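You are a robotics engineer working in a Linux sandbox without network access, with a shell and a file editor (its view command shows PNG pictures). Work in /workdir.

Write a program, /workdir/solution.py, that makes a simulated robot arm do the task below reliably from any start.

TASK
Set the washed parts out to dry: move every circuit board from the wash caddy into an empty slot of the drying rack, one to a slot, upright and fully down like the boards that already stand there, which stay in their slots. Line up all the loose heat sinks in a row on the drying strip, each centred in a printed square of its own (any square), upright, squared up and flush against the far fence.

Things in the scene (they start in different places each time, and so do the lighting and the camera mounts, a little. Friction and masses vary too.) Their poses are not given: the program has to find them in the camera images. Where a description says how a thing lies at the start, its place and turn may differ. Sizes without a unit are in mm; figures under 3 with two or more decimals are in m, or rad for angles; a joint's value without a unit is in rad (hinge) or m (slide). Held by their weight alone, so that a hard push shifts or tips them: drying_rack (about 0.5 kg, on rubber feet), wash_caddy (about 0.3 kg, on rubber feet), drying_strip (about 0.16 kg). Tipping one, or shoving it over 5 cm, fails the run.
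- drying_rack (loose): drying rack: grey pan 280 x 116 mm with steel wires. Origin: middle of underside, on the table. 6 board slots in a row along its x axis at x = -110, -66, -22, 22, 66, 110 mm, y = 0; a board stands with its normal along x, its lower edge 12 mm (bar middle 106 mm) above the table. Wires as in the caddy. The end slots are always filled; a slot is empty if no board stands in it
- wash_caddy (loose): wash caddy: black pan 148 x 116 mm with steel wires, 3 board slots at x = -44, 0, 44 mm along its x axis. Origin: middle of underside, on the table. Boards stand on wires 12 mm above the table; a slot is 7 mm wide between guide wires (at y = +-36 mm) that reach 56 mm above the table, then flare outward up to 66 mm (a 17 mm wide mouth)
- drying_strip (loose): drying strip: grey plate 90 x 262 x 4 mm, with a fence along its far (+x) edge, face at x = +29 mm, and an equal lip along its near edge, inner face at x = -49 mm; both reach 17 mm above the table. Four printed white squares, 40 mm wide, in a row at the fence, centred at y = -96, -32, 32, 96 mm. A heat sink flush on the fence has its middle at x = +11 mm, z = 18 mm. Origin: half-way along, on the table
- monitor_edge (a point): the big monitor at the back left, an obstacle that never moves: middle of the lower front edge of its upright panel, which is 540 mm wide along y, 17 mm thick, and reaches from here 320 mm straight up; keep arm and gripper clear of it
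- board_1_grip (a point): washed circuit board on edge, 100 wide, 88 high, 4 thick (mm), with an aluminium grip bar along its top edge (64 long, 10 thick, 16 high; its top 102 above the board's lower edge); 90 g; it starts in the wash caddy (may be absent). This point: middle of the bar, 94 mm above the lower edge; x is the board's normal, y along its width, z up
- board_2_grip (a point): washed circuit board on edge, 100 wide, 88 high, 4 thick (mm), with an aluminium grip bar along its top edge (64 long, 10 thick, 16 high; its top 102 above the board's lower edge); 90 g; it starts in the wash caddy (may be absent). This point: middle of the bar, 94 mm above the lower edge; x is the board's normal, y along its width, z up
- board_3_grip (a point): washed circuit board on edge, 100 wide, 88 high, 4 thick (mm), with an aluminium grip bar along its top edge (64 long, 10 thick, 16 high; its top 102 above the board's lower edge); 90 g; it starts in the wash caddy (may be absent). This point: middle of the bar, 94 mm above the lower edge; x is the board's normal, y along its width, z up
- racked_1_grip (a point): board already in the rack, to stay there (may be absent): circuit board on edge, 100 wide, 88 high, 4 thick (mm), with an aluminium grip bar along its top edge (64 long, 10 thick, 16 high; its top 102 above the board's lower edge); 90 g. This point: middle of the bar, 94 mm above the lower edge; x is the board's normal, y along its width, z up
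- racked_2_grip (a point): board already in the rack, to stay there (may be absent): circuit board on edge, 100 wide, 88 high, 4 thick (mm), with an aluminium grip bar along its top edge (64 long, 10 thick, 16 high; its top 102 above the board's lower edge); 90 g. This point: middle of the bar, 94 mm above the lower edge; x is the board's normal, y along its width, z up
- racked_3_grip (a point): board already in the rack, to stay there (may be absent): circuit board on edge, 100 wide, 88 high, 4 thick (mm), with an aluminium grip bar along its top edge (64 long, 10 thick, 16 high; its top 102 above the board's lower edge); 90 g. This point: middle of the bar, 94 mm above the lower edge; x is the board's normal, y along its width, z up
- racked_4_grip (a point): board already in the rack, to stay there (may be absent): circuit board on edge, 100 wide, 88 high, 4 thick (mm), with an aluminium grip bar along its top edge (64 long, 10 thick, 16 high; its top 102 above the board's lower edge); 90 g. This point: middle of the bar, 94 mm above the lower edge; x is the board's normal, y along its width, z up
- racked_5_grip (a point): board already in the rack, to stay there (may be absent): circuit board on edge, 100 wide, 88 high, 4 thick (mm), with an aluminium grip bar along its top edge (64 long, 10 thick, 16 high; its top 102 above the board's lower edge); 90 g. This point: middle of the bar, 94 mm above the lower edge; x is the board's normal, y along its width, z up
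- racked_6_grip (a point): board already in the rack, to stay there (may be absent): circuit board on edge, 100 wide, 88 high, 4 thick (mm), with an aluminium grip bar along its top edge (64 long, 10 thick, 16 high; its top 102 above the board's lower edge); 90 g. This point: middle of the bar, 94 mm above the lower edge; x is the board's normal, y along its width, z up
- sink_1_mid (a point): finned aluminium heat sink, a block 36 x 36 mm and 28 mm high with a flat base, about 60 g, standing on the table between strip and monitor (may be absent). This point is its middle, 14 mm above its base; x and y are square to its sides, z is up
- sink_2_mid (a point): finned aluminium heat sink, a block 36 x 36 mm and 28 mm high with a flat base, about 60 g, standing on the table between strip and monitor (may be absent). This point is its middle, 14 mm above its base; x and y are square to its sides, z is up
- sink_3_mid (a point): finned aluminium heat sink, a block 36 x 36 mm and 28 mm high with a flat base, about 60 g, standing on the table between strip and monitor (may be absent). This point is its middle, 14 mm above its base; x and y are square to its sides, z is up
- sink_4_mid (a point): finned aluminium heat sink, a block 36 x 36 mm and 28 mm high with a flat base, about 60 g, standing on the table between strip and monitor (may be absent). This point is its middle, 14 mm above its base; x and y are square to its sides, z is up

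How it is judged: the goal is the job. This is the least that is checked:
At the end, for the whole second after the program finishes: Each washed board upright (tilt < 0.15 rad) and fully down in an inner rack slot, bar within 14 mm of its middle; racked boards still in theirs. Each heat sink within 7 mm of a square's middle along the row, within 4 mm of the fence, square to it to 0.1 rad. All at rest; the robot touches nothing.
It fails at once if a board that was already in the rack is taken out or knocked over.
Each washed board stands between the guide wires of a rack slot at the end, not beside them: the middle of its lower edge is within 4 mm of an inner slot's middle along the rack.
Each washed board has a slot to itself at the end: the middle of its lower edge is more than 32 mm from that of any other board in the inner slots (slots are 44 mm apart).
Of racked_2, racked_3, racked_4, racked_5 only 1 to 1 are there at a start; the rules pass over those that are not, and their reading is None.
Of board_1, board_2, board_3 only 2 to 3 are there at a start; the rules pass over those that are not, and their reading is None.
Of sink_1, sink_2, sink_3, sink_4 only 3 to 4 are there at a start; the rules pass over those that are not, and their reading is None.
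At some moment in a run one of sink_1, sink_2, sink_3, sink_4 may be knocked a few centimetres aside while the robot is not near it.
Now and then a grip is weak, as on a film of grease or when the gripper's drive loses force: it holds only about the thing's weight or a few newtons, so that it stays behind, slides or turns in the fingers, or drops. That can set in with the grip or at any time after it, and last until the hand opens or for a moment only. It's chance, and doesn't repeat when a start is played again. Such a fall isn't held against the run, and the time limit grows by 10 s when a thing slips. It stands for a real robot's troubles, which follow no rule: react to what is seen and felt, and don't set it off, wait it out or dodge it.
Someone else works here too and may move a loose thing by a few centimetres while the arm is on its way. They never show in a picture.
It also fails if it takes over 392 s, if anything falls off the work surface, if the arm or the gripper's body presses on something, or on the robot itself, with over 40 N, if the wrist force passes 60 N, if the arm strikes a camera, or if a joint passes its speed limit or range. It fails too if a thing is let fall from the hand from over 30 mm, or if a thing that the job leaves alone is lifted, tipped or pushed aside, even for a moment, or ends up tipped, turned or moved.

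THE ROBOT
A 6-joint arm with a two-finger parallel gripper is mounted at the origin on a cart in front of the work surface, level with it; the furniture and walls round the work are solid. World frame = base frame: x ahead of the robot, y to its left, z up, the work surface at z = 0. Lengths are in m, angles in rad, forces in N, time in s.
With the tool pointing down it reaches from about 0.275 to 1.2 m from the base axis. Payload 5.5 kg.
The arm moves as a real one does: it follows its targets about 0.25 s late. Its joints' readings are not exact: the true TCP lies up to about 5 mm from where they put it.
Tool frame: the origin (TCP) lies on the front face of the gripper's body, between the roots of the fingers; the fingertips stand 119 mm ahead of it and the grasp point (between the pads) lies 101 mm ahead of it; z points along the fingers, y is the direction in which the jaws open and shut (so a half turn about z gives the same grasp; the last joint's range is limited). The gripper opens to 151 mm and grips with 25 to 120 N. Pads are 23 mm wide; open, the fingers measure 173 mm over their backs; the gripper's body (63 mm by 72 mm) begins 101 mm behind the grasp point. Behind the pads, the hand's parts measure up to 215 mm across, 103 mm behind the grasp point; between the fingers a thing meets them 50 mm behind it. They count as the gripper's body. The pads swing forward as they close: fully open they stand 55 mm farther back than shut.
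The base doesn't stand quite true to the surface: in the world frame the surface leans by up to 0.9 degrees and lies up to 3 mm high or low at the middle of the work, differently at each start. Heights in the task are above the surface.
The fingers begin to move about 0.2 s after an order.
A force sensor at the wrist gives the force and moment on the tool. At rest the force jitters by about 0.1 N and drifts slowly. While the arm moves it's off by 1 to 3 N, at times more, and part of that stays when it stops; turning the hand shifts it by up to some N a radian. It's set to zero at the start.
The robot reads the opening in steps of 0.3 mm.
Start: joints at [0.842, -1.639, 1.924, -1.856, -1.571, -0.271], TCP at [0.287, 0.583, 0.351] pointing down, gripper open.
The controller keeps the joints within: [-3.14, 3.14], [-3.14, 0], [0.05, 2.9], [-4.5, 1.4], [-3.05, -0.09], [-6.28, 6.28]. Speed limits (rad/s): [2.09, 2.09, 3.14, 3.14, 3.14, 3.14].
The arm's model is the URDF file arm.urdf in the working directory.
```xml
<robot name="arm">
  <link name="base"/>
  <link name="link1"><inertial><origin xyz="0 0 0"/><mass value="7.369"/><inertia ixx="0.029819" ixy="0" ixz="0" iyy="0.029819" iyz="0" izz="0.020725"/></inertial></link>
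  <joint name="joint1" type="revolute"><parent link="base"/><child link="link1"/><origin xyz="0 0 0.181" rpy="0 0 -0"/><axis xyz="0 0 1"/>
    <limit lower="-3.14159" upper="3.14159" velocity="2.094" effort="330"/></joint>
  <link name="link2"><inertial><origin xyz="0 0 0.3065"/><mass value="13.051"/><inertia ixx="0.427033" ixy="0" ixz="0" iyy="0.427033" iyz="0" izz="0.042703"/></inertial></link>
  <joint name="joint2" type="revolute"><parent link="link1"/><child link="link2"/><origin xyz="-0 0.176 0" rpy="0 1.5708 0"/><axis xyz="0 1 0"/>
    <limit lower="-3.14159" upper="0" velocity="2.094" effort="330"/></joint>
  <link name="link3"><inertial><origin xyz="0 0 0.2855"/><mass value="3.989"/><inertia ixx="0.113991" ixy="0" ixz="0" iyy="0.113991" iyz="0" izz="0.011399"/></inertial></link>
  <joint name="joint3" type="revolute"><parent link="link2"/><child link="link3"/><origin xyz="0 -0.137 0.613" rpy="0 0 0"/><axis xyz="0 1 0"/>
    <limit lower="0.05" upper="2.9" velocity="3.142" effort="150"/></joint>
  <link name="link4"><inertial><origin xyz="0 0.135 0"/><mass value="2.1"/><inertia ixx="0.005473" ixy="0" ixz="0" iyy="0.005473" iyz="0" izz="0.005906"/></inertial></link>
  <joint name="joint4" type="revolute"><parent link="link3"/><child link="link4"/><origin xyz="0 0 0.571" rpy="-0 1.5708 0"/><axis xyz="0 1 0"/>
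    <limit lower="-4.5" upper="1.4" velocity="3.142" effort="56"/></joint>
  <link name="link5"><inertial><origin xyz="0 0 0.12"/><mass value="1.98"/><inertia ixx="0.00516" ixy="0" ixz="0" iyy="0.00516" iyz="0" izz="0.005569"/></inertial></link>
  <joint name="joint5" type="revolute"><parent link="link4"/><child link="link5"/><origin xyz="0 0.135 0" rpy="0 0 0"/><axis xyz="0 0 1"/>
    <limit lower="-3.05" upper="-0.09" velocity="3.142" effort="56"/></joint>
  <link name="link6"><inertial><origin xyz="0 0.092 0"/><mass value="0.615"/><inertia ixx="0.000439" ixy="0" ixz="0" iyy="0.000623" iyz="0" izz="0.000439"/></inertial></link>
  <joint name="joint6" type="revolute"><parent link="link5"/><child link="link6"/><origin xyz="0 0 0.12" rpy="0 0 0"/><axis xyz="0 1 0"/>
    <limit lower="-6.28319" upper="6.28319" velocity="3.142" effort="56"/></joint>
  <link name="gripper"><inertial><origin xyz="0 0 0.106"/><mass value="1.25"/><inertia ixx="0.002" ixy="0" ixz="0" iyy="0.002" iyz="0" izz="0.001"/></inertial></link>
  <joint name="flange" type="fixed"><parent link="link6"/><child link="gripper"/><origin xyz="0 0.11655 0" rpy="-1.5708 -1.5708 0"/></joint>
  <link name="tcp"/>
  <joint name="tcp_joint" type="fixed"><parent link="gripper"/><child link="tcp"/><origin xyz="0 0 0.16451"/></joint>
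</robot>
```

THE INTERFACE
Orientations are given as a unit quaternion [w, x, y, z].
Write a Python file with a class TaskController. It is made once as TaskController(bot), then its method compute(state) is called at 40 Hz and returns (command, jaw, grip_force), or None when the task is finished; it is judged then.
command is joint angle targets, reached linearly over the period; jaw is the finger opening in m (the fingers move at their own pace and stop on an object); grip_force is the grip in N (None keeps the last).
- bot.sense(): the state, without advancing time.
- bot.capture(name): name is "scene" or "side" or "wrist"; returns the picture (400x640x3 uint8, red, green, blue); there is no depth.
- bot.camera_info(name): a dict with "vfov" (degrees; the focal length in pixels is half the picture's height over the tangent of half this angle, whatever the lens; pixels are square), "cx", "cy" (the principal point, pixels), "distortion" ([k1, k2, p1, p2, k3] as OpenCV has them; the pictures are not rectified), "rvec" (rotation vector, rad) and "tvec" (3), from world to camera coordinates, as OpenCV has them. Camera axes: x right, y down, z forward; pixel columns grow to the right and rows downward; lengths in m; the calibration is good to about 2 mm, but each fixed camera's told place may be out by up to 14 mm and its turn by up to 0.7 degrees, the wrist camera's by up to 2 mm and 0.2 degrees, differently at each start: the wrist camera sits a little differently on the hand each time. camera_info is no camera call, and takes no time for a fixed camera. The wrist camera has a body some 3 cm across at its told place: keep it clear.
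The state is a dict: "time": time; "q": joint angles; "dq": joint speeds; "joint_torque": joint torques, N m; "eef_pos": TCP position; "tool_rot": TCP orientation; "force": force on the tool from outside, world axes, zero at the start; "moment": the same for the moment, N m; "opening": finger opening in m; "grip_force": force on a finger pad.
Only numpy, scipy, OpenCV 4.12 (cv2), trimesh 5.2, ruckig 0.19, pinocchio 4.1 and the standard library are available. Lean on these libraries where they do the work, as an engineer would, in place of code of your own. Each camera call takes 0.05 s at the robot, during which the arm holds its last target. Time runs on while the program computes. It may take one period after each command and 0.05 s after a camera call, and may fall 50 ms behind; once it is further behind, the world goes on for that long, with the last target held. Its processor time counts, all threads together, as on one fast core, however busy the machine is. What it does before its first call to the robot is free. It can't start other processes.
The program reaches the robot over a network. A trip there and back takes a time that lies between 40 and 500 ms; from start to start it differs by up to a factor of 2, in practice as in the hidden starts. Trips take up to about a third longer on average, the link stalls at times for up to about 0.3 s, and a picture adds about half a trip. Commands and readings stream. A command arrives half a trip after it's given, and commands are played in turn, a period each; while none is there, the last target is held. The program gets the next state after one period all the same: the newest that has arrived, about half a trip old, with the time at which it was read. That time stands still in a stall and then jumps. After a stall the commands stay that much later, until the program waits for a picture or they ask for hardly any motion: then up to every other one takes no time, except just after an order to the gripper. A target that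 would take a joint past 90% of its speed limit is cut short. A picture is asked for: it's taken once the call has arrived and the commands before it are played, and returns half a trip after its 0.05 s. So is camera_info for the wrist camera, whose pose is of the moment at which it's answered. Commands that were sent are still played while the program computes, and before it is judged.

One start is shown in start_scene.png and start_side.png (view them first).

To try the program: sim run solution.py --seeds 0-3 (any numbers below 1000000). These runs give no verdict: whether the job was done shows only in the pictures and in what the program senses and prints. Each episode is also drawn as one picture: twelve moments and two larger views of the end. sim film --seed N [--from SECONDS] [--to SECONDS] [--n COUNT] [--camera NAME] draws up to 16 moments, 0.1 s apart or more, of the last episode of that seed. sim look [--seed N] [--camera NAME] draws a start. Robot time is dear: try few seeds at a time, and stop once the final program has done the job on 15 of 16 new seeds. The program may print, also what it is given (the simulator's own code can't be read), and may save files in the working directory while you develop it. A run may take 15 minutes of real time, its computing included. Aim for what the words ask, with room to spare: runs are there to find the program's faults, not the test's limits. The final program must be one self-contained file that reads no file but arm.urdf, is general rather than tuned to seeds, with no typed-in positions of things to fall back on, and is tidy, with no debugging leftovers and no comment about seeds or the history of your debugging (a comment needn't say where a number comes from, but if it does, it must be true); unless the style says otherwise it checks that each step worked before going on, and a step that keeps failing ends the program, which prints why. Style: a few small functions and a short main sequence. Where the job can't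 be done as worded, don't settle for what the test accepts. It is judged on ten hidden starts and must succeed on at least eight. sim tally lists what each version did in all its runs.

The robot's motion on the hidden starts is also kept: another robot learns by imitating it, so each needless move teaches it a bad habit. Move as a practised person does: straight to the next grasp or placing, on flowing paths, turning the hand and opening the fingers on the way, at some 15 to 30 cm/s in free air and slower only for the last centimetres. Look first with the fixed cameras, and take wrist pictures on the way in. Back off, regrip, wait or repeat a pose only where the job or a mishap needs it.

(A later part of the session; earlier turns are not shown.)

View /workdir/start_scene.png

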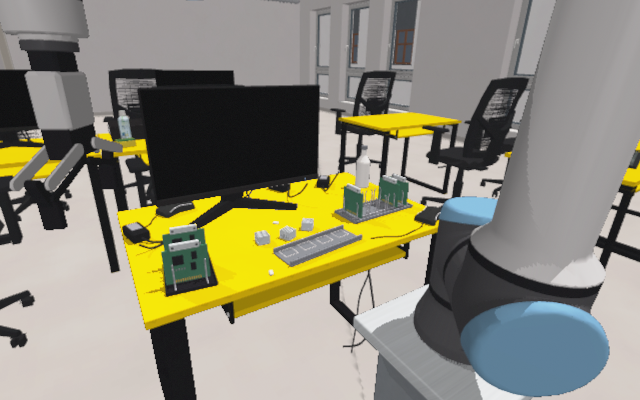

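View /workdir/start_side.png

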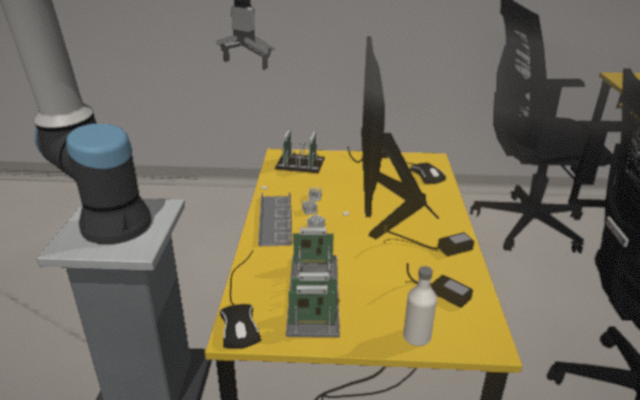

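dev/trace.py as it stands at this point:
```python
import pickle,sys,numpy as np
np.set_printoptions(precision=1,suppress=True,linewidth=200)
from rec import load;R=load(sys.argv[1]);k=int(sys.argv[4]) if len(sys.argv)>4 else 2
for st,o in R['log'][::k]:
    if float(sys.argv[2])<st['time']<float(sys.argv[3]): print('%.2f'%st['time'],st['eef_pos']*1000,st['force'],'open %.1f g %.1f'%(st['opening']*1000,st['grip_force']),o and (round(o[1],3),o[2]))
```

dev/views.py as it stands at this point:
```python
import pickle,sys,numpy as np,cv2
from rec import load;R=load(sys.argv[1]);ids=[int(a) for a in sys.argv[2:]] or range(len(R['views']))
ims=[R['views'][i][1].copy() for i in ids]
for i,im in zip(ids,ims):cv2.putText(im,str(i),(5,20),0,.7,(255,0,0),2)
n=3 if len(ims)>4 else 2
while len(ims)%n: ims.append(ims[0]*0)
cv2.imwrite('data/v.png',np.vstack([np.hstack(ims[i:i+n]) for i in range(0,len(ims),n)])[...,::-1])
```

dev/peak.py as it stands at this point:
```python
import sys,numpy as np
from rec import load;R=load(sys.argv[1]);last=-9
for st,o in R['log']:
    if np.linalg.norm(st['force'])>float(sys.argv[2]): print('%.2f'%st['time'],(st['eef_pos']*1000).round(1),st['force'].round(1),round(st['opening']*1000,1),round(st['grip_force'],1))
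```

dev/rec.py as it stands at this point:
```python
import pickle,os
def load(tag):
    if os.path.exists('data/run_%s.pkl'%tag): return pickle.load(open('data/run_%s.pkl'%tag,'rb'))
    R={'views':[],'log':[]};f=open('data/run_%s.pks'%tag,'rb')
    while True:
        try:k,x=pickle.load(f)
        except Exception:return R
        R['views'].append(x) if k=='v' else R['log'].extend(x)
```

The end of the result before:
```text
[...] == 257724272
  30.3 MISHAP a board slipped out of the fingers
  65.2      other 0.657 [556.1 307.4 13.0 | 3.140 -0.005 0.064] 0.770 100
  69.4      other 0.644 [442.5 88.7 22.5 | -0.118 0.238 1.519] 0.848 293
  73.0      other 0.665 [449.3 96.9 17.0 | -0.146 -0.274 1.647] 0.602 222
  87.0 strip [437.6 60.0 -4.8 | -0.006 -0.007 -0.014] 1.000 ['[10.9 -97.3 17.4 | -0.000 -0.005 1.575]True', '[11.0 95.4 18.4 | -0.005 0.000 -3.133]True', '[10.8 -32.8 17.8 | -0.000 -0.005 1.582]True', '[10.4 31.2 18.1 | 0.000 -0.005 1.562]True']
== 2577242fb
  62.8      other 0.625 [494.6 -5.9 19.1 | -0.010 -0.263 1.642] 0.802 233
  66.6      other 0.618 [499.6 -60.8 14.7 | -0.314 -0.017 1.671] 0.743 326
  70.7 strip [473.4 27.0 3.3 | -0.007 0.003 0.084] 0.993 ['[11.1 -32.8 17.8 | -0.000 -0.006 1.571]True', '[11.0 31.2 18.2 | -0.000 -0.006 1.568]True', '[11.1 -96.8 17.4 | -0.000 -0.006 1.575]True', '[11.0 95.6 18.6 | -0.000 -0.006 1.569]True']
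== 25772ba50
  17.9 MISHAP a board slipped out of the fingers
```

```bash
cd /workdir; F='around|route|look lag|CPU|rises'; grep -vE "$F" data/run_25772ba50.txt | cut -c1-330; python dev/trace.py 25772ba50 15 18.5 4; python dev/views.py 25772ba50 4 5 6 7 8 9 10; echo; grep -vE "$F" data/run_257724272.txt | awk '$1>62' | cut -c1-250;  python dev/peak.py 257724272 30 | head -8
```

View /workdir/data/v.png

```text
   0.1 VIEW 0
   0.1 VIEW 1
   0.1 world [467.4 381.2 0.0 | 0.000 0.000 0.050] [548.6 -228.4 0.0 | 0.000 0.000 1.475] [0, 5, 3] [433.0 57.9 0.0 | 0.000 0.000 -0.075] [685.0 170.0 110.0 | 0.000 0.000 0.000] [558.1 265.3 14.0 | 0.000 0.000 -0.600] [542.6 98.4 14.0 | 0.000 0.000 0.000] [511.2 -32.7 14.0 | 0.000 0.000 -0.600]
   0.1 STEP fetch_board
   3.0 VIEW 2
   3.0 caddy [481.7 373.0 4.6 | 0.002 -0.001 0.095] 0.983 was [467.4 381.2 0.0 | 0.000 0.000 0.050] [(0, 0.92, True), (1, 0.86, True), (2, 0.76, True)]
   3.0    boards {0: '[-1.6 -5.9 0.0 | -0.001 -0.001 -0.010]', 1: '[-1.4 4.8 -0.1 | 0.001 -0.017 0.005]', 2: '[-0.7 2.9 -0.1 | -0.000 -0.025 0.014]'}
   3.0   sinks [558.1 265.3 14.0 | 0.000 0.000 -0.600] [542.6 98.4 14.0 | 0.000 0.000 0.000] [511.2 -32.7 14.0 | 0.000 0.000 -0.600]
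   5.0 grip True True 0 0.009 [0.469 0.552 4.743] [480.4 377.2 211.5 | 3.141 -0.002 1.668]
   5.0 STEP rack_board
   8.6 VIEW 3
   8.6   held firm [0.5 -1.7 0.0 | -0.001 0.001 0.000] 0.816 loose [-0.2 -1.5 2.1 | -0.002 0.001 0.000] 0.833
   8.6 rack [573.3 -246.1 0.1 | 0.000 -0.002 1.486] 0.973 was [548.6 -228.4 0.0 | 0.000 0.000 1.475] [(0, 0.91, True), (1, 0.17, False), (2, 0.12, False), (3, 0.71, True), (4, 0.13, False), (5, 0.74, True)]
   8.6    boards {0: '[-0.1 0.5 -0.0 | -0.001 0.017 -0.009]', 3: '[-1.1 0.0 -0.0 | -0.002 -0.028 0.012]', 5: '[-1.0 -2.1 -0.1 | -0.003 -0.051 0.006]'}
  11.0 put True [-1.909  0.537 -1.756] 0.009 26.309
  11.6 STEP fetch_board
  14.9 VIEW 4
  14.9 caddy [482.8 373.5 4.4 | 0.008 -0.000 0.092] 0.944 was [481.7 373.0 4.6 | 0.002 -0.001 0.095] [(0, 0.97, False), (1, 0.12, False), (2, 0.86, True)]
  14.9    boards {0: '[-1.6 -5.3 -0.1 | -0.000 -0.017 0.001]', 2: '[-0.9 3.1 -0.1 | -0.004 -0.042 0.002]'}
  17.0 grip True True 0 0.009 [-0.037  0.115  2.527] [438.8 362.5 211.2 | 3.141 -0.008 1.664]
  17.0 STEP rack_board
  17.9 MISHAP a board slipped out of the fingers
  17.9 STEP fetch_board
  19.0 VIEW 5
  19.0 caddy [482.5 373.2 4.5 | 0.006 0.000 0.094] 0.946 was [482.8 373.5 4.4 | 0.008 -0.000 0.092] [(0, 0.88, True), (1, 0.16, False), (2, 0.97, True)]
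  19.0    boards {0: '[2.9 -5.8 -0.1 | -0.002 0.062 0.005]', 2: '[-1.1 3.3 -0.1 | 0.001 -0.017 0.003]'}
  21.0 grip True True 0 0.009 [-0.287  0.638  2.245] [525.6 379.3 211.3 | -3.141 -0.006 1.666]
  21.0 STEP rack_board
  24.5 VIEW 6
  24.5   held firm [0.3 -0.5 0.0 | -0.001 -0.000 -0.000] 0.869 loose [-0.4 -0.4 2.0 | -0.002 -0.007 -0.000] 0.873
  24.5 rack [573.6 -245.3 -0.1 | 0.001 -0.006 1.487] 1.000 was [573.3 -246.1 0.1 | 0.000 -0.002 1.486] [(0, 0.85, True), (1, 0.91, True), (2, 0.65, None), (3, 0.79, True), (4, 0.1, False), (5, 0.79, True)]
  24.5    boards {0: '[0.1 0.8 -0.0 | -0.001 0.021 -0.001]', 1: '[-3.7 1.7 -0.0 | -0.000 -0.031 -0.009]', 2: '[-0.1 0.3 -0.0 | -0.000 -0.004 0.005]', 3: '[-0.3 1.2 -0.1 | -0.000 -0.016 0.008]', 5: '[-0.3 -2.0 -0.1 | -0.004 -0.040 0.006]'}
  27.2 put True [-1.728 -0.237 -1.364] 0.009 26.538
  27.7 STEP fetch_board
  30.6 VIEW 7
  30.6 caddy [483.3 373.4 5.0 | 0.008 -0.001 0.095] 0.947 was [482.5 373.2 4.5 | 0.006 0.000 0.094] [(0, 0.72, False), (1, 0.08, False), (2, 0.02, False)]
  30.6    boards {0: '[2.3 -5.1 -0.1 | 0.000 0.033 0.004]'}
  32.6 grip True True 0 0.009 [-1.87   0.299  3.626] [441.1 362.6 211.8 | 3.141 -0.008 1.668]
  32.6 STEP rack_board
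15.49 [437.7 368.4 276.4] [-0.5  0.3  0. ] open 29.1 g 0.0 (0.029, 25.0)
15.60 [437.7 368.4 276.4] [-0.7  0.3 -0.1] open 29.1 g 0.0 (0.029, 25.0)
15.69 [437.7 368.4 276.4] [-0.7  0.3 -0.1] open 29.1 g 0.0 (0.029, 25.0)
15.79 [437.7 368.3 276.3] [-0.4  0.3  0.2] open 29.1 g 0.0 (0.029, 25.0)
15.89 [438.  367.9 274.5] [-0.5  0.8  1.1] open 29.1 g 0.0 (0.029, 25.0)
16.00 [438.5 366.5 267.1] [-1.4  1.4  1.6] open 29.1 g 0.0 (0.029, 25.0)
16.10 [438.9 364.9 255.2] [-0.9  0.7  0.9] open 29.1 g 0.0 (0.029, 25.0)
16.19 [439.  363.5 242.5] [-0.2  0.6 -0.6] open 29.1 g 0.0 (0.029, 25.0)
16.29 [438.9 362.6 229.9] [-0.7  0.2 -1.1] open 29.1 g 0.0 (0.029, 25.0)
16.39 [438.7 362.5 220.8] [-0.5  0.4 -0.5] open 29.1 g 0.0 (0.029, 25.0)
16.50 [438.7 362.4 215. ] [-0.4  0.7 -0.1] open 29.1 g 0.0 (0.0, 25.0)
16.60 [438.7 362.5 212.4] [-0.7  0.4 -0.2] open 29.1 g 0.0 (0.0, 25.0)
16.68 [438.7 362.5 211.5] [-0.2  0.6 -0. ] open 29.1 g 0.0 (0.0, 25.0)
16.80 [438.7 362.5 211.1] [-0.5  0.5  0.1] open 29.1 g 0.0 (0.0, 25.0)
16.89 [438.8 362.5 211.1] [-0.5  0.4 -0.1] open 25.1 g 0.0 (0.0, 25.0)
16.98 [438.8 362.5 211.1] [-1.5  0.2  0.7] open 10.8 g 0.3 (0.0, 25.0)
17.08 [438.9 362.5 211.3] [-0.2  0.2  1.4] open 8.8 g 26.8 (0.0, 25.0)
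17.20 [438.9 362.5 211.3] [-0.2  0.3  1.3] open 8.8 g 26.7 (0.0, 25.0)
17.29 [438.8 362.5 211.2] [-0.3  0.3 -0. ] open 9.8 g 4.2 (0.0, 25.0)
17.39 [438.7 362.5 211.4] [-0.5  0.3 -0.6] open 9.8 g 3.1 (0.0, 25.0)
17.50 [438.7 362.5 214.1] [-0.6  0.3 -1.9] open 9.8 g 2.8 (0.0, 25.0)
17.60 [438.8 362.5 221.3] [-0.7  0.2 -1.5] open 9.8 g 2.3 (0.0, 25.0)
17.70 [438.9 362.6 234.3] [-0.6  0.4 -1.6] open 9.8 g 2.5 (0.0, 25.0)
17.80 [439.2 362.7 253.1] [-0.1  0.7 -1.1] open 0.0 g 0.0 (0.0, 25.0)
17.90 [439.5 362.7 275.7] [-0.1  1.1 -0.6] open 0.0 g 0.0 (0.029, 25.0)
17.99 [440.  361.2 297.4] [0.  1.1 1.4] open -0.0 g 0.0 (0.029, 25.0)
18.09 [441.2 355.4 317.1] [-0.3  0.8  1.9] open 0.0 g 0.0 (0.029, 25.0)
18.18 [442.1 351.3 324.8] [-0.2 -0.2  1.4] open 0.0 g 0.0 (0.029, 25.0)
18.30 [441.9 350.4 325.8] [-0.6  0.3 -0.4] open 0.0 g 0.0 (0.029, 25.0)
18.38 [442.  350.4 327.2] [-1.2  0.6 -0.4] open 9.0 g 0.0 (0.029, 25.0)
18.49 [445.1 351.5 330.5] [-1.6  0.6  0.7] open 27.6 g 0.0 (0.029, 25.0)

  62.8 put False [-14.619  -0.712  41.253] 0.035 41.534
  63.3 STEP fetch_sink
  65.2 VIEW 16
  65.2      other 0.657 [556.1 307.4 13.0 | 3.140 -0.005 0.064] 0.770 100
  65.2   sink False [556.3 307.4 13.1 | -0.005 0.002 1.641] 0.657 189
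  65.2   sinks [556.3 307.4 13.1 | -0.005 0.002 1.641] [447.8 -37.9 12.7 | -0.007 0.003 1.557] [448.8 26.2 13.6 | -0.009 0.002 1.557] [449.9 90.3 14.4 | -0.011 0.001 1.557]
  67.6 grip True True 0 0.035 [-9.163 -2.31  21.868] [555.7 307.5 121.6 | 3.136 0.002 1.641]
  67.6 STEP line_up_sink
  69.4 VIEW 17
  69.4   held firm [0.6 0.5 -0.0 | -0.000 -0.000 0.001] 0.839 loose [1.6 0.3 -1.9 | -0.000 -0.018 0.001] 0.798
  69.4   fins 0.8309423 11 -33 1.571
  69.4   fins 0.66117543 -2 29 1.571
  69.4   fins 0.5873222 11 -89 1.571
  69.4      other 0.644 [442.5 88.7 22.5 | -0.118 0.238 1.519] 0.848 293
  69.4   sink True [442.5 88.7 22.5 | -0.118 0.238 1.519] 0.848 293
  69.4   sinks [442.5 88.7 22.5 | -0.118 0.238 1.519] [447.9 -35.8 12.3 | -0.002 0.003 1.559] [448.8 28.3 13.2 | -0.004 0.002 1.559]
  69.4 strip [438.4 60.5 -2.3 | -0.004 -0.006 -0.013] 0.987 ['[3.9 28.2 24.9 | -0.112 0.235 1.534]False']
  71.3 put True [-1.141 -0.4   -1.394] 0.035 25.612
  71.8 STEP fetch_sink
  73.0 VIEW 18
  73.0   fins 0.81455004 7 95 0.000
  73.0   fins 0.7729381 10 -96 1.571
  73.0   fins 0.7003832 10 -33 1.571
  73.0   fins 0.6562574 4 32 1.571
  73.0   sink True [449.8 155.1 14.6 | 0.004 0.006 3.136] 0.971 227
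  73.0      other 0.665 [449.3 96.9 17.0 | -0.146 -0.274 1.647] 0.602 222
  73.0   sink True [441.5 89.4 14.7 | -0.006 0.004 1.571] 0.666 235
  73.0   sinks [449.8 155.1 14.6 | 0.004 0.006 3.136] [441.5 89.4 14.7 | -0.006 0.004 1.571] [447.3 -36.3 11.4 | -0.002 0.002 1.559] [448.2 27.8 12.4 | -0.004 0.002 1.559]
  75.3 grip True True 0 0.035 [-2.709  0.306  6.513] [440.9 89.8 123.2 | -3.138 0.006 3.141]
  75.3 STEP line_up_sink
  76.3 VIEW 19
  76.3   held firm [-0.9 0.0 -0.0 | 0.000 0.000 -0.000] 0.384 loose [-1.2 0.0 -5.9 | -0.000 -0.367 0.001] 0.983
  76.3   fins 0.8351718 11 -32 1.571
  76.3   fins 0.8168001 9 96 0.000
  76.3   fins 0.8097929 11 -95 1.571
  76.3   sinks [450.2 155.6 13.3 | 0.002 0.004 3.135] [447.6 -35.8 9.8 | -0.001 0.001 1.558] [448.5 28.3 10.9 | -0.003 0.000 1.558]
  76.3 strip [438.2 60.7 -4.2 | -0.005 -0.007 -0.015] 0.979 []
  78.3 put True [-1.254 -0.651 -1.356] 0.035 25.156
  78.7 STEP fetch_sink
  79.9 VIEW 20
  79.9   fins 0.7514515 7 89 0.000
  79.9   fins 0.7376839 10 -96 1.571
  79.9   fins 0.6918398 10 -34 1.571
  79.9   fins 0.49443665 -2 31 1.361
  79.9   sink True [450.4 155.4 13.2 | 0.005 0.007 3.136] 0.964 219
  79.9   sink True [436.2 90.1 13.4 | -0.008 0.003 1.393] 0.890 232
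  79.9   sinks [450.4 155.4 13.2 | 0.005 0.007 3.136] [436.2 90.1 13.4 | -0.008 0.003 1.393] [447.7 -36.5 9.5 | -0.001 0.001 1.560] [448.5 27.6 10.6 | -0.003 0.000 1.560]
  82.2 grip True True 0 0.035 [ 3.187 -0.329  3.973] [435.4 90.6 121.8 | -3.138 0.008 2.964]
  82.2 STEP line_up_sink
  83.2 VIEW 21
  83.2   held firm [-0.0 0.3 -0.0 | -0.000 -0.003 0.000] 0.933 loose [0.2 0.3 -0.9 | -0.000 -0.033 0.000] 0.935
  83.2   fins 0.83286774 11 -32 1.571
  83.2   fins 0.8169718 11 -95 1.571
  83.2   fins 0.8059552 9 96 0.000
  83.2   sinks [450.0 155.7 13.5 | 0.001 0.008 3.134] [447.1 -36.2 9.2 | -0.001 -0.003 1.559] [448.0 27.9 10.5 | -0.003 -0.003 1.558]
  83.2 strip [437.9 60.7 -4.1 | -0.005 -0.011 -0.016] 0.979 []
  85.2 put True [-1.574 -0.218 -1.422] 0.035 25.505
  85.7 STEP check_strip
  87.0 VIEW 22
  87.0   fins 0.82345396 11 -90 1.571
  87.0   fins 0.80253935 10 96 0.000
  87.0   fins 0.58106637 11 -31 1.571
  87.0   fins 0.49649215 10 27 1.571
  87.0   sink True [447.0 -37.3 13.3 | -0.007 0.002 1.560] 0.862 234
  87.0   sink True [449.9 155.3 13.0 | 0.002 0.007 3.136] 0.922 228
  87.0   sink True [447.8 27.1 13.2 | -0.007 0.002 1.568] 0.849 215
  87.0   sink True [448.4 91.2 13.1 | -0.007 0.001 1.547] 0.657 222
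  87.0   sinks [447.0 -37.3 13.3 | -0.007 0.002 1.560] [449.9 155.3 13.0 | 0.002 0.007 3.136] [447.8 27.1 13.2 | -0.007 0.002 1.568] [448.4 91.2 13.1 | -0.007 0.001 1.547]
  87.0 strip [437.6 60.0 -4.8 | -0.006 -0.007 -0.014] 1.000 ['[10.9 -97.3 17.4 | -0.000 -0.005 1.575]True', '[11.0 95.4 18.4 | -0.005 0.000 -3.133]True', '[10.8 -32.8 17.8 | -0.000 -0.005 1.582]True', '[10.4 31.2 18.1 | 0.000 -0.005 1.562]True']
62.62 [440.6  92.6 140.7] [-18.8   0.2  35.4] 34.6 37.0
62.63 [440.6  92.6 140. ] [-15.5   0.6  39.7] 34.6 37.0
62.66 [441.1  92.5 138.4] [-14.4  -0.1  40.5] 34.6 37.8
62.70 [441.8  92.4 135.9] [-14.4   0.1  40.9] 34.6 39.2
62.73 [442.1  92.3 134.5] [-14.4  -0.2  40.7] 34.6 40.0
62.75 [442.3  92.3 133.3] [-14.6  -0.1  41. ] 34.6 40.8
62.77 [442.6  92.3 132.3] [-14.6  -0.7  41.3] 34.6 41.5
62.80 [442.9  92.3 131.4] [-14.8  -0.3  41.9] 34.6 42.2
Traceback (most recent call last):
  File "/workdir/dev/views.py", line 3, in <module>
    ims=[R['views'][i][1].copy() for i in ids]
         ~~~~~~~~~~^^^
IndexError: list index out of range
```

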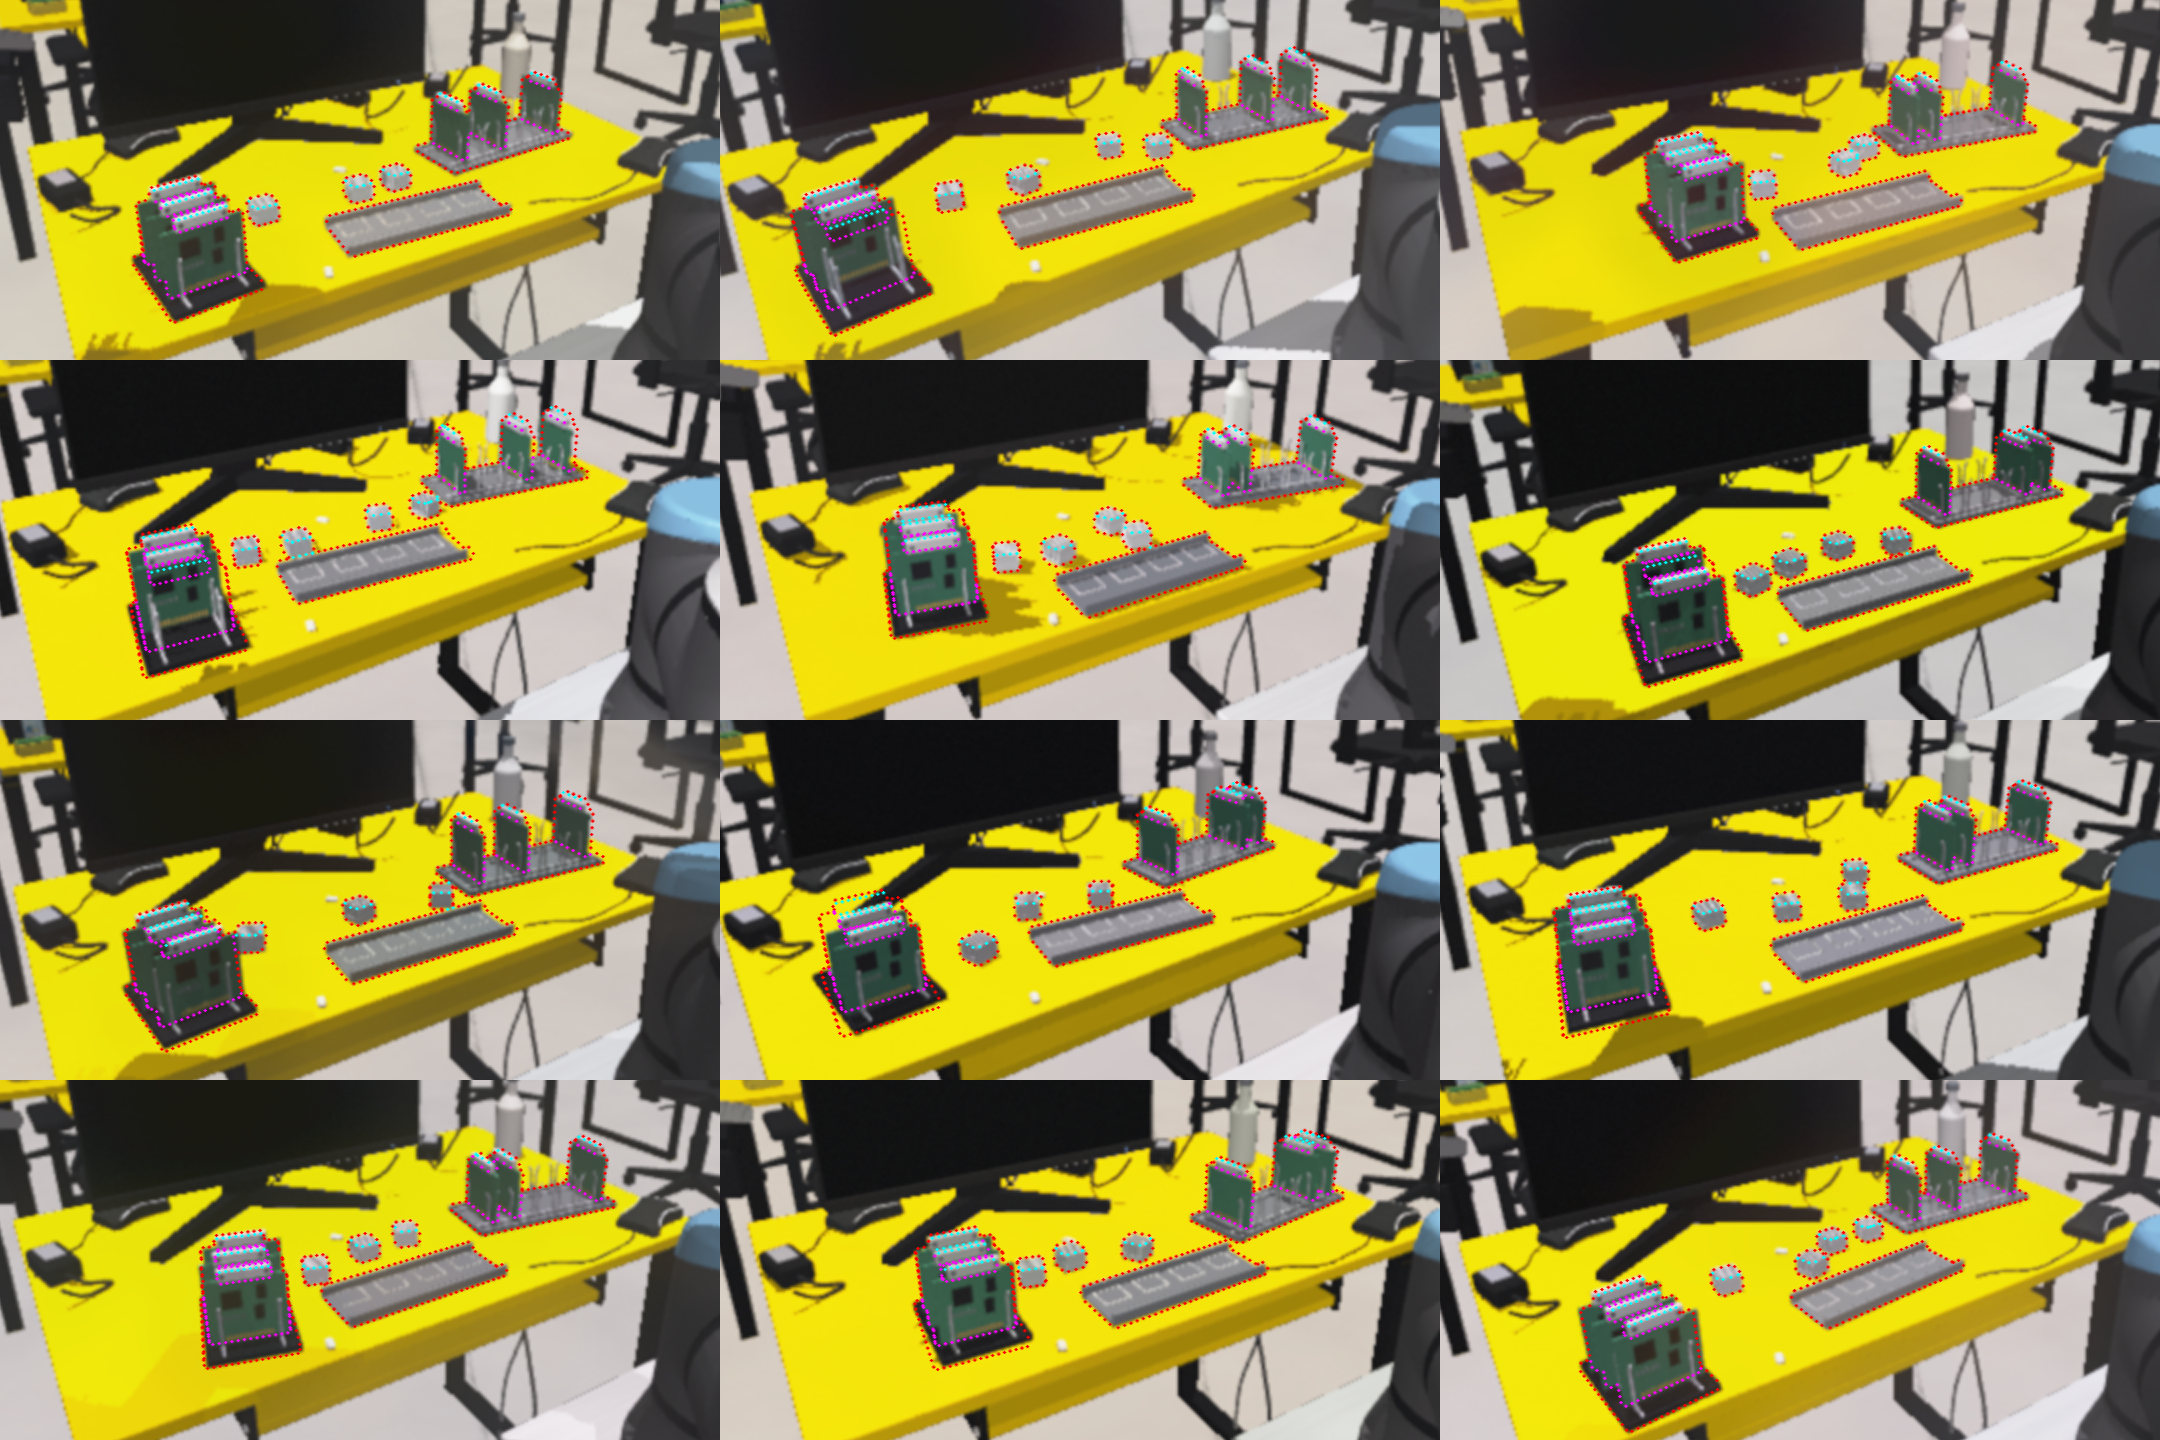

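```bash
cd /workdir; F='around|route|look lag|CPU|rises'; grep -vE "$F" data/run_257724272.txt | awk '$1>55 && $1<63' | cut -c1-250; python dev/trace.py 257724272 58.5 62.8 5; grep -vE "$F" data/run_2577242fb.txt | awk '$1>55 && $1<67' | cut -c1-250;  grep -vE "$F" data/run_25772d48a.txt | awk '$1>49 && $1<58' | cut -c1-250;
cat > dev/mv.py <<'E'
import sys,numpy as np,cv2
from rec import load;ims=[]
for a in sys.argv[1:]:
    tag,ids=a.split(':');R=load(tag)
    for i in ids.split(','):
        im=R['views'][int(i)][1].copy();cv2.putText(im,tag[-4:]+' '+i,(5,20),0,.7,(255,0,0),2);ims.append(im)
n=3 if len(ims)>4 else 2
while len(ims)%n: ims.append(ims[0]*0)
cv2.imwrite('data/v.png',np.vstack([np.hstack(ims[i:i+n]) for i in range(0,len(ims),n)])[...,::-1])
E
python dev/mv.py 25772ba50:6 257724272:14,15,17,18,19 2577242fb:15,16,17 25772d48a:13,14,15
```

View /workdir/data/v.png

```text
  55.5 put True [-1.464 -0.416 -1.385] 0.035 25.737
  56.0 STEP fetch_sink
  57.5 VIEW 14
  57.5   sink False [539.6 130.5 12.5 | -0.011 0.002 1.319] 0.920 236
  57.5   sink False [555.6 307.8 11.5 | -0.015 0.001 1.641] 0.975 276
  57.5   sinks [539.6 130.5 12.5 | -0.011 0.002 1.319] [555.6 307.8 11.5 | -0.015 0.001 1.641] [442.4 -35.8 13.3 | -0.009 0.002 1.577] [442.2 28.3 14.3 | -0.011 0.002 1.577]
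  59.8 grip True True 0 0.035 [-0.505 -0.56  -0.668] [538.5 131.0 120.9 | -3.140 0.011 2.890]
  59.8 STEP line_up_sink
  61.0 VIEW 15
  61.0   held firm [2.9 0.4 0.1 | 0.000 0.001 -0.000] 0.933 loose [2.0 0.4 2.4 | 0.000 0.011 -0.001] 0.938
  61.0   fins 0.8438373 11 -32 1.571
  61.0   fins 0.8198946 11 -96 1.571
  61.0   sinks [555.6 307.8 11.5 | -0.015 0.001 1.641] [442.4 -35.4 12.6 | -0.007 0.003 1.577] [442.1 28.7 13.6 | -0.009 0.003 1.577]
  61.0 strip [431.2 60.8 -3.8 | -0.001 -0.011 0.006] 0.962 []
  62.8 put False [-14.619  -0.712  41.253] 0.035 41.534
58.51 [539.7 131.  246.2] [-1.  -0.2  0.8] open 49.9 g 0.0 (0.05, 25.0)
58.64 [540.1 131.  229.4] [-0.9 -0.5  1.7] open 49.9 g 0.0 (0.05, 25.0)
58.77 [540.1 130.9 202.6] [-0.7  0.5 -0.1] open 49.9 g 0.0 (0.05, 25.0)
58.90 [539.3 130.9 171.9] [-1.6 -0.9 -0.7] open 49.9 g 0.0 (0.05, 25.0)
59.02 [538.7 130.9 149. ] [-0.4 -0.2 -1.8] open 49.9 g 0.0 (0.05, 25.0)
59.14 [538.5 131.  134.9] [-1.7 -0.1 -1.1] open 49.9 g 0.0 (0.05, 25.0)
59.27 [538.3 131.  125.9] [-0.9 -0.  -0.9] open 49.9 g 0.0 (0.0, 25.0)
59.39 [538.4 131.  122.3] [-1.1 -0.3 -0.3] open 49.9 g 0.0 (0.0, 25.0)
59.51 [538.4 131.  121. ] [-1.  -0.4  0. ] open 49.9 g 0.0 (0.0, 25.0)
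59.64 [538.4 131.  120.8] [-0.9 -0.3  0.3] open 49.9 g 0.0 (0.0, 25.0)
59.77 [538.5 131.  120.9] [-3.6 -1.9  7.6] open 35.6 g 4.8 (0.0, 25.0)
59.89 [538.7 130.9 121.1] [-0.9 -0.6  2.2] open 35.1 g 26.1 (0.0, 25.0)
60.01 [538.7 130.9 121.1] [-0.7 -0.5  2.1] open 35.1 g 26.1 (0.0, 25.0)
60.13 [538.7 130.9 121.1] [-0.7 -0.4  1.6] open 35.1 g 26.1 (0.0, 25.0)
60.27 [538.3 131.  122.3] [-1.4  0.1 -1.9] open 35.1 g 25.9 (0.0, 25.0)
60.39 [538.4 131.  129.4] [-1.3  0.1 -2. ] open 35.1 g 25.9 (0.0, 25.0)
60.52 [537.3 130.2 144.7] [-0.4  0.1 -0. ] open 35.1 g 25.9 (0.0, 25.0)
60.64 [530.1 126.2 158.6] [ 0.1  0.9 -1. ] open 35.6 g 11.1 (0.0, 25.0)
60.77 [512.  116.7 167.8] [ 1.  -0.2  0.2] open 35.9 g 4.4 (0.0, 25.0)
60.88 [491.2 106.4 171.1] [-1.5 -0.8 -0.1] open 34.6 g 32.2 (0.0, 25.0)
61.00 [472.2  97.5 172.3] [-2.4 -0.1 -1.3] open 34.6 g 32.2 (0.0, 25.0)
61.85 [461.9  92.7 172.8] [-0.9 -0.2 -0.7] open 34.6 g 32.2 (0.0, 25.0)
61.96 [461.9  92.7 172.8] [-0.9 -0.2 -0.9] open 34.6 g 32.2 (0.0, 25.0)
62.09 [461.9  92.6 172.8] [-0.8 -0.3 -0.7] open 34.6 g 32.2 (0.0, 25.0)
62.23 [459.5  92.6 171.8] [-0.4 -1.  -0.2] open 34.6 g 32.2 (0.0, 25.0)
62.35 [453.3  92.6 167.3] [-1.1 -0.   0.3] open 34.6 g 32.2 (0.0, 25.0)
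62.48 [445.6  92.6 156.6] [-1.5 -0.4  0. ] open 34.6 g 32.2 (0.0, 25.0)
62.60 [440.9  92.6 143.1] [-2.  -0.  -0.9] open 34.6 g 32.2 (0.0, 25.0)
62.73 [442.1  92.3 134.5] [-14.4  -0.2  40.7] open 34.6 g 40.0 (0.0, 25.0)
  57.4 grip True True 0 0.035 [-2.937 -1.747  0.783] [574.1 146.7 126.8 | -3.142 0.003 -2.840]
  57.4 STEP line_up_sink
  58.7 VIEW 14
  58.7   held firm [0.2 0.3 0.0 | 0.000 -0.000 -0.000] 0.999 loose [-0.0 0.2 0.4 | 0.000 -0.003 -0.000] 0.999
  58.7   fins 0.84737045 11 -32 1.571
  58.7   fins 0.795609 11 -95 1.571
  58.7   sinks [590.8 215.6 17.7 | -0.003 -0.002 1.484] [492.5 -67.3 20.8 | 0.010 0.003 1.656] [487.1 -3.3 21.8 | 0.002 0.004 1.656]
  58.7 strip [473.5 27.7 4.6 | -0.003 -0.004 0.085] 0.955 []
  60.7 put True [-3.462 -2.154 -1.292] 0.035 26.192
  61.2 STEP fetch_sink
  62.8 VIEW 15
  62.8   fins 0.71015835 17 31 1.571
  62.8   fins 0.5968183 17 -21 1.676
  62.8   sink True [482.5 59.1 22.5 | -0.004 0.003 1.653] 0.950 253
  62.8      other 0.625 [494.6 -5.9 19.1 | -0.010 -0.263 1.642] 0.802 233
  62.8   sink True [486.4 7.3 22.7 | -0.004 0.003 1.707] 0.625 246
  62.8   sink False [591.1 215.2 18.6 | -0.004 0.000 1.483] 0.999 235
  62.8   sinks [482.5 59.1 22.5 | -0.004 0.003 1.653] [486.4 7.3 22.7 | -0.004 0.003 1.707] [591.1 215.2 18.6 | -0.004 0.000 1.483] [493.3 -68.2 20.8 | 0.010 0.003 1.656]
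  65.2 grip True True 0 0.035 [ 0.383 -1.671  3.176] [590.7 215.3 127.0 | -3.141 0.004 3.054]
  65.2 STEP line_up_sink
  66.6 VIEW 16
  66.6   held firm [0.4 0.1 0.0 | 0.000 -0.001 -0.000] 0.999 loose [0.3 0.1 0.3 | 0.000 -0.006 -0.001] 0.999
  66.6   fins 0.82143027 11 32 1.571
  66.6   fins 0.7837814 12 -33 1.571
  66.6   fins 0.56702685 11 -83 1.676
  66.6   sink True [488.4 -4.6 21.2 | 0.001 0.001 1.660] 0.886 325
  66.6      other 0.618 [499.6 -60.8 14.7 | -0.314 -0.017 1.671] 0.743 326
  66.6   sink True [492.3 -55.1 21.2 | 0.001 0.001 1.710] 0.618 323
  66.6   sinks [488.4 -4.6 21.2 | 0.001 0.001 1.660] [482.2 59.9 21.1 | 0.001 0.001 1.654] [493.0 -67.4 19.1 | 0.015 0.001 1.656]
  66.6 strip [474.0 27.6 5.2 | -0.006 0.001 0.085] 0.981 ['[11.5 -33.4 15.7 | -0.000 -0.005 1.575]True']
  49.8 VIEW 13
  49.8   fins 0.48826972 16 -58 1.466
  49.8   fins 0.43026528 9 3 1.466
  49.8   fins 0.390289 2 43 1.571
  49.8      other 0.608 [491.6 32.5 13.8 | -0.031 0.252 1.356] 0.681 195
  49.8   sink True [491.8 35.6 17.2 | -0.001 -0.009 1.366] 0.608 292
  49.8      other 0.568 [496.7 94.0 11.3 | -0.014 -0.444 1.393] 0.537 249
  49.8   sink True [497.0 99.2 17.7 | -0.002 -0.008 1.391] 0.568 191
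  49.8      other 0.549 [500.5 125.1 22.7 | -0.048 -0.226 1.502] 0.821 146
  49.8   sink True [500.5 125.1 22.7 | -0.048 -0.226 1.502] 0.821 146
  49.8   sink False [609.6 233.5 15.2 | -0.007 -0.004 1.347] 0.996 236
  49.8   sinks [500.5 125.1 22.7 | -0.048 -0.226 1.502] [609.6 233.5 15.2 | -0.007 -0.004 1.347] [489.8 -2.6 15.5 | 0.004 -0.002 1.488] [495.2 61.1 16.7 | 0.000 -0.002 1.487]
  52.3 grip True True 1 0.035 [-7.793  0.494 21.112] [608.8 233.3 129.1 | 3.138 0.007 2.918]
  52.3 STEP line_up_sink
  53.5 VIEW 14
  53.5   held firm [0.4 -0.1 -0.1 | -0.000 -0.003 0.000] 0.897 loose [3.9 0.1 -7.3 | -0.000 0.037 0.000] 0.966
  53.5   fins 0.8428402 11 -33 1.571
  53.5   fins 0.82769597 11 31 1.571
  53.5   fins 0.581473 11 -89 1.571
  53.5   sink True [490.0 -3.6 15.9 | 0.001 -0.005 1.491] 0.881 260
  53.5   sinks [490.0 -3.6 15.9 | 0.001 -0.005 1.491] [501.0 125.6 21.3 | -0.044 -0.222 1.502] [495.6 61.6 15.5 | 0.004 0.001 1.487]
  53.5 strip [487.4 94.1 0.2 | 0.004 0.001 -0.084] 0.993 ['[10.9 -97.1 16.0 | 0.000 -0.001 1.575]True']
  55.5 put True [-0.54   1.332 -1.509] 0.035 26.141
  56.0 STEP fetch_sink
  57.2 VIEW 15
  57.2   fins 0.8786766 10 31 1.571
  57.2   fins 0.83501315 10 95 1.571
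  57.2   fins 0.7896388 10 -97 1.571
  57.2   fins 0.7732478 10 -32 1.571
  57.2   sink True [499.9 124.0 17.7 | 0.001 -0.004 1.485] 0.981 206
  57.2   sink True [505.4 188.5 17.9 | 0.001 -0.004 1.484] 0.967 248
  57.2   sinks [499.9 124.0 17.7 | 0.001 -0.004 1.485] [505.4 188.5 17.9 | 0.001 -0.004 1.484] [489.8 -4.0 15.2 | 0.001 -0.005 1.491] [495.4 61.1 14.8 | 0.003 0.001 1.488]
  57.2 MISHAP a heat sink is not where it was
  57.2 STEP check_strip
```

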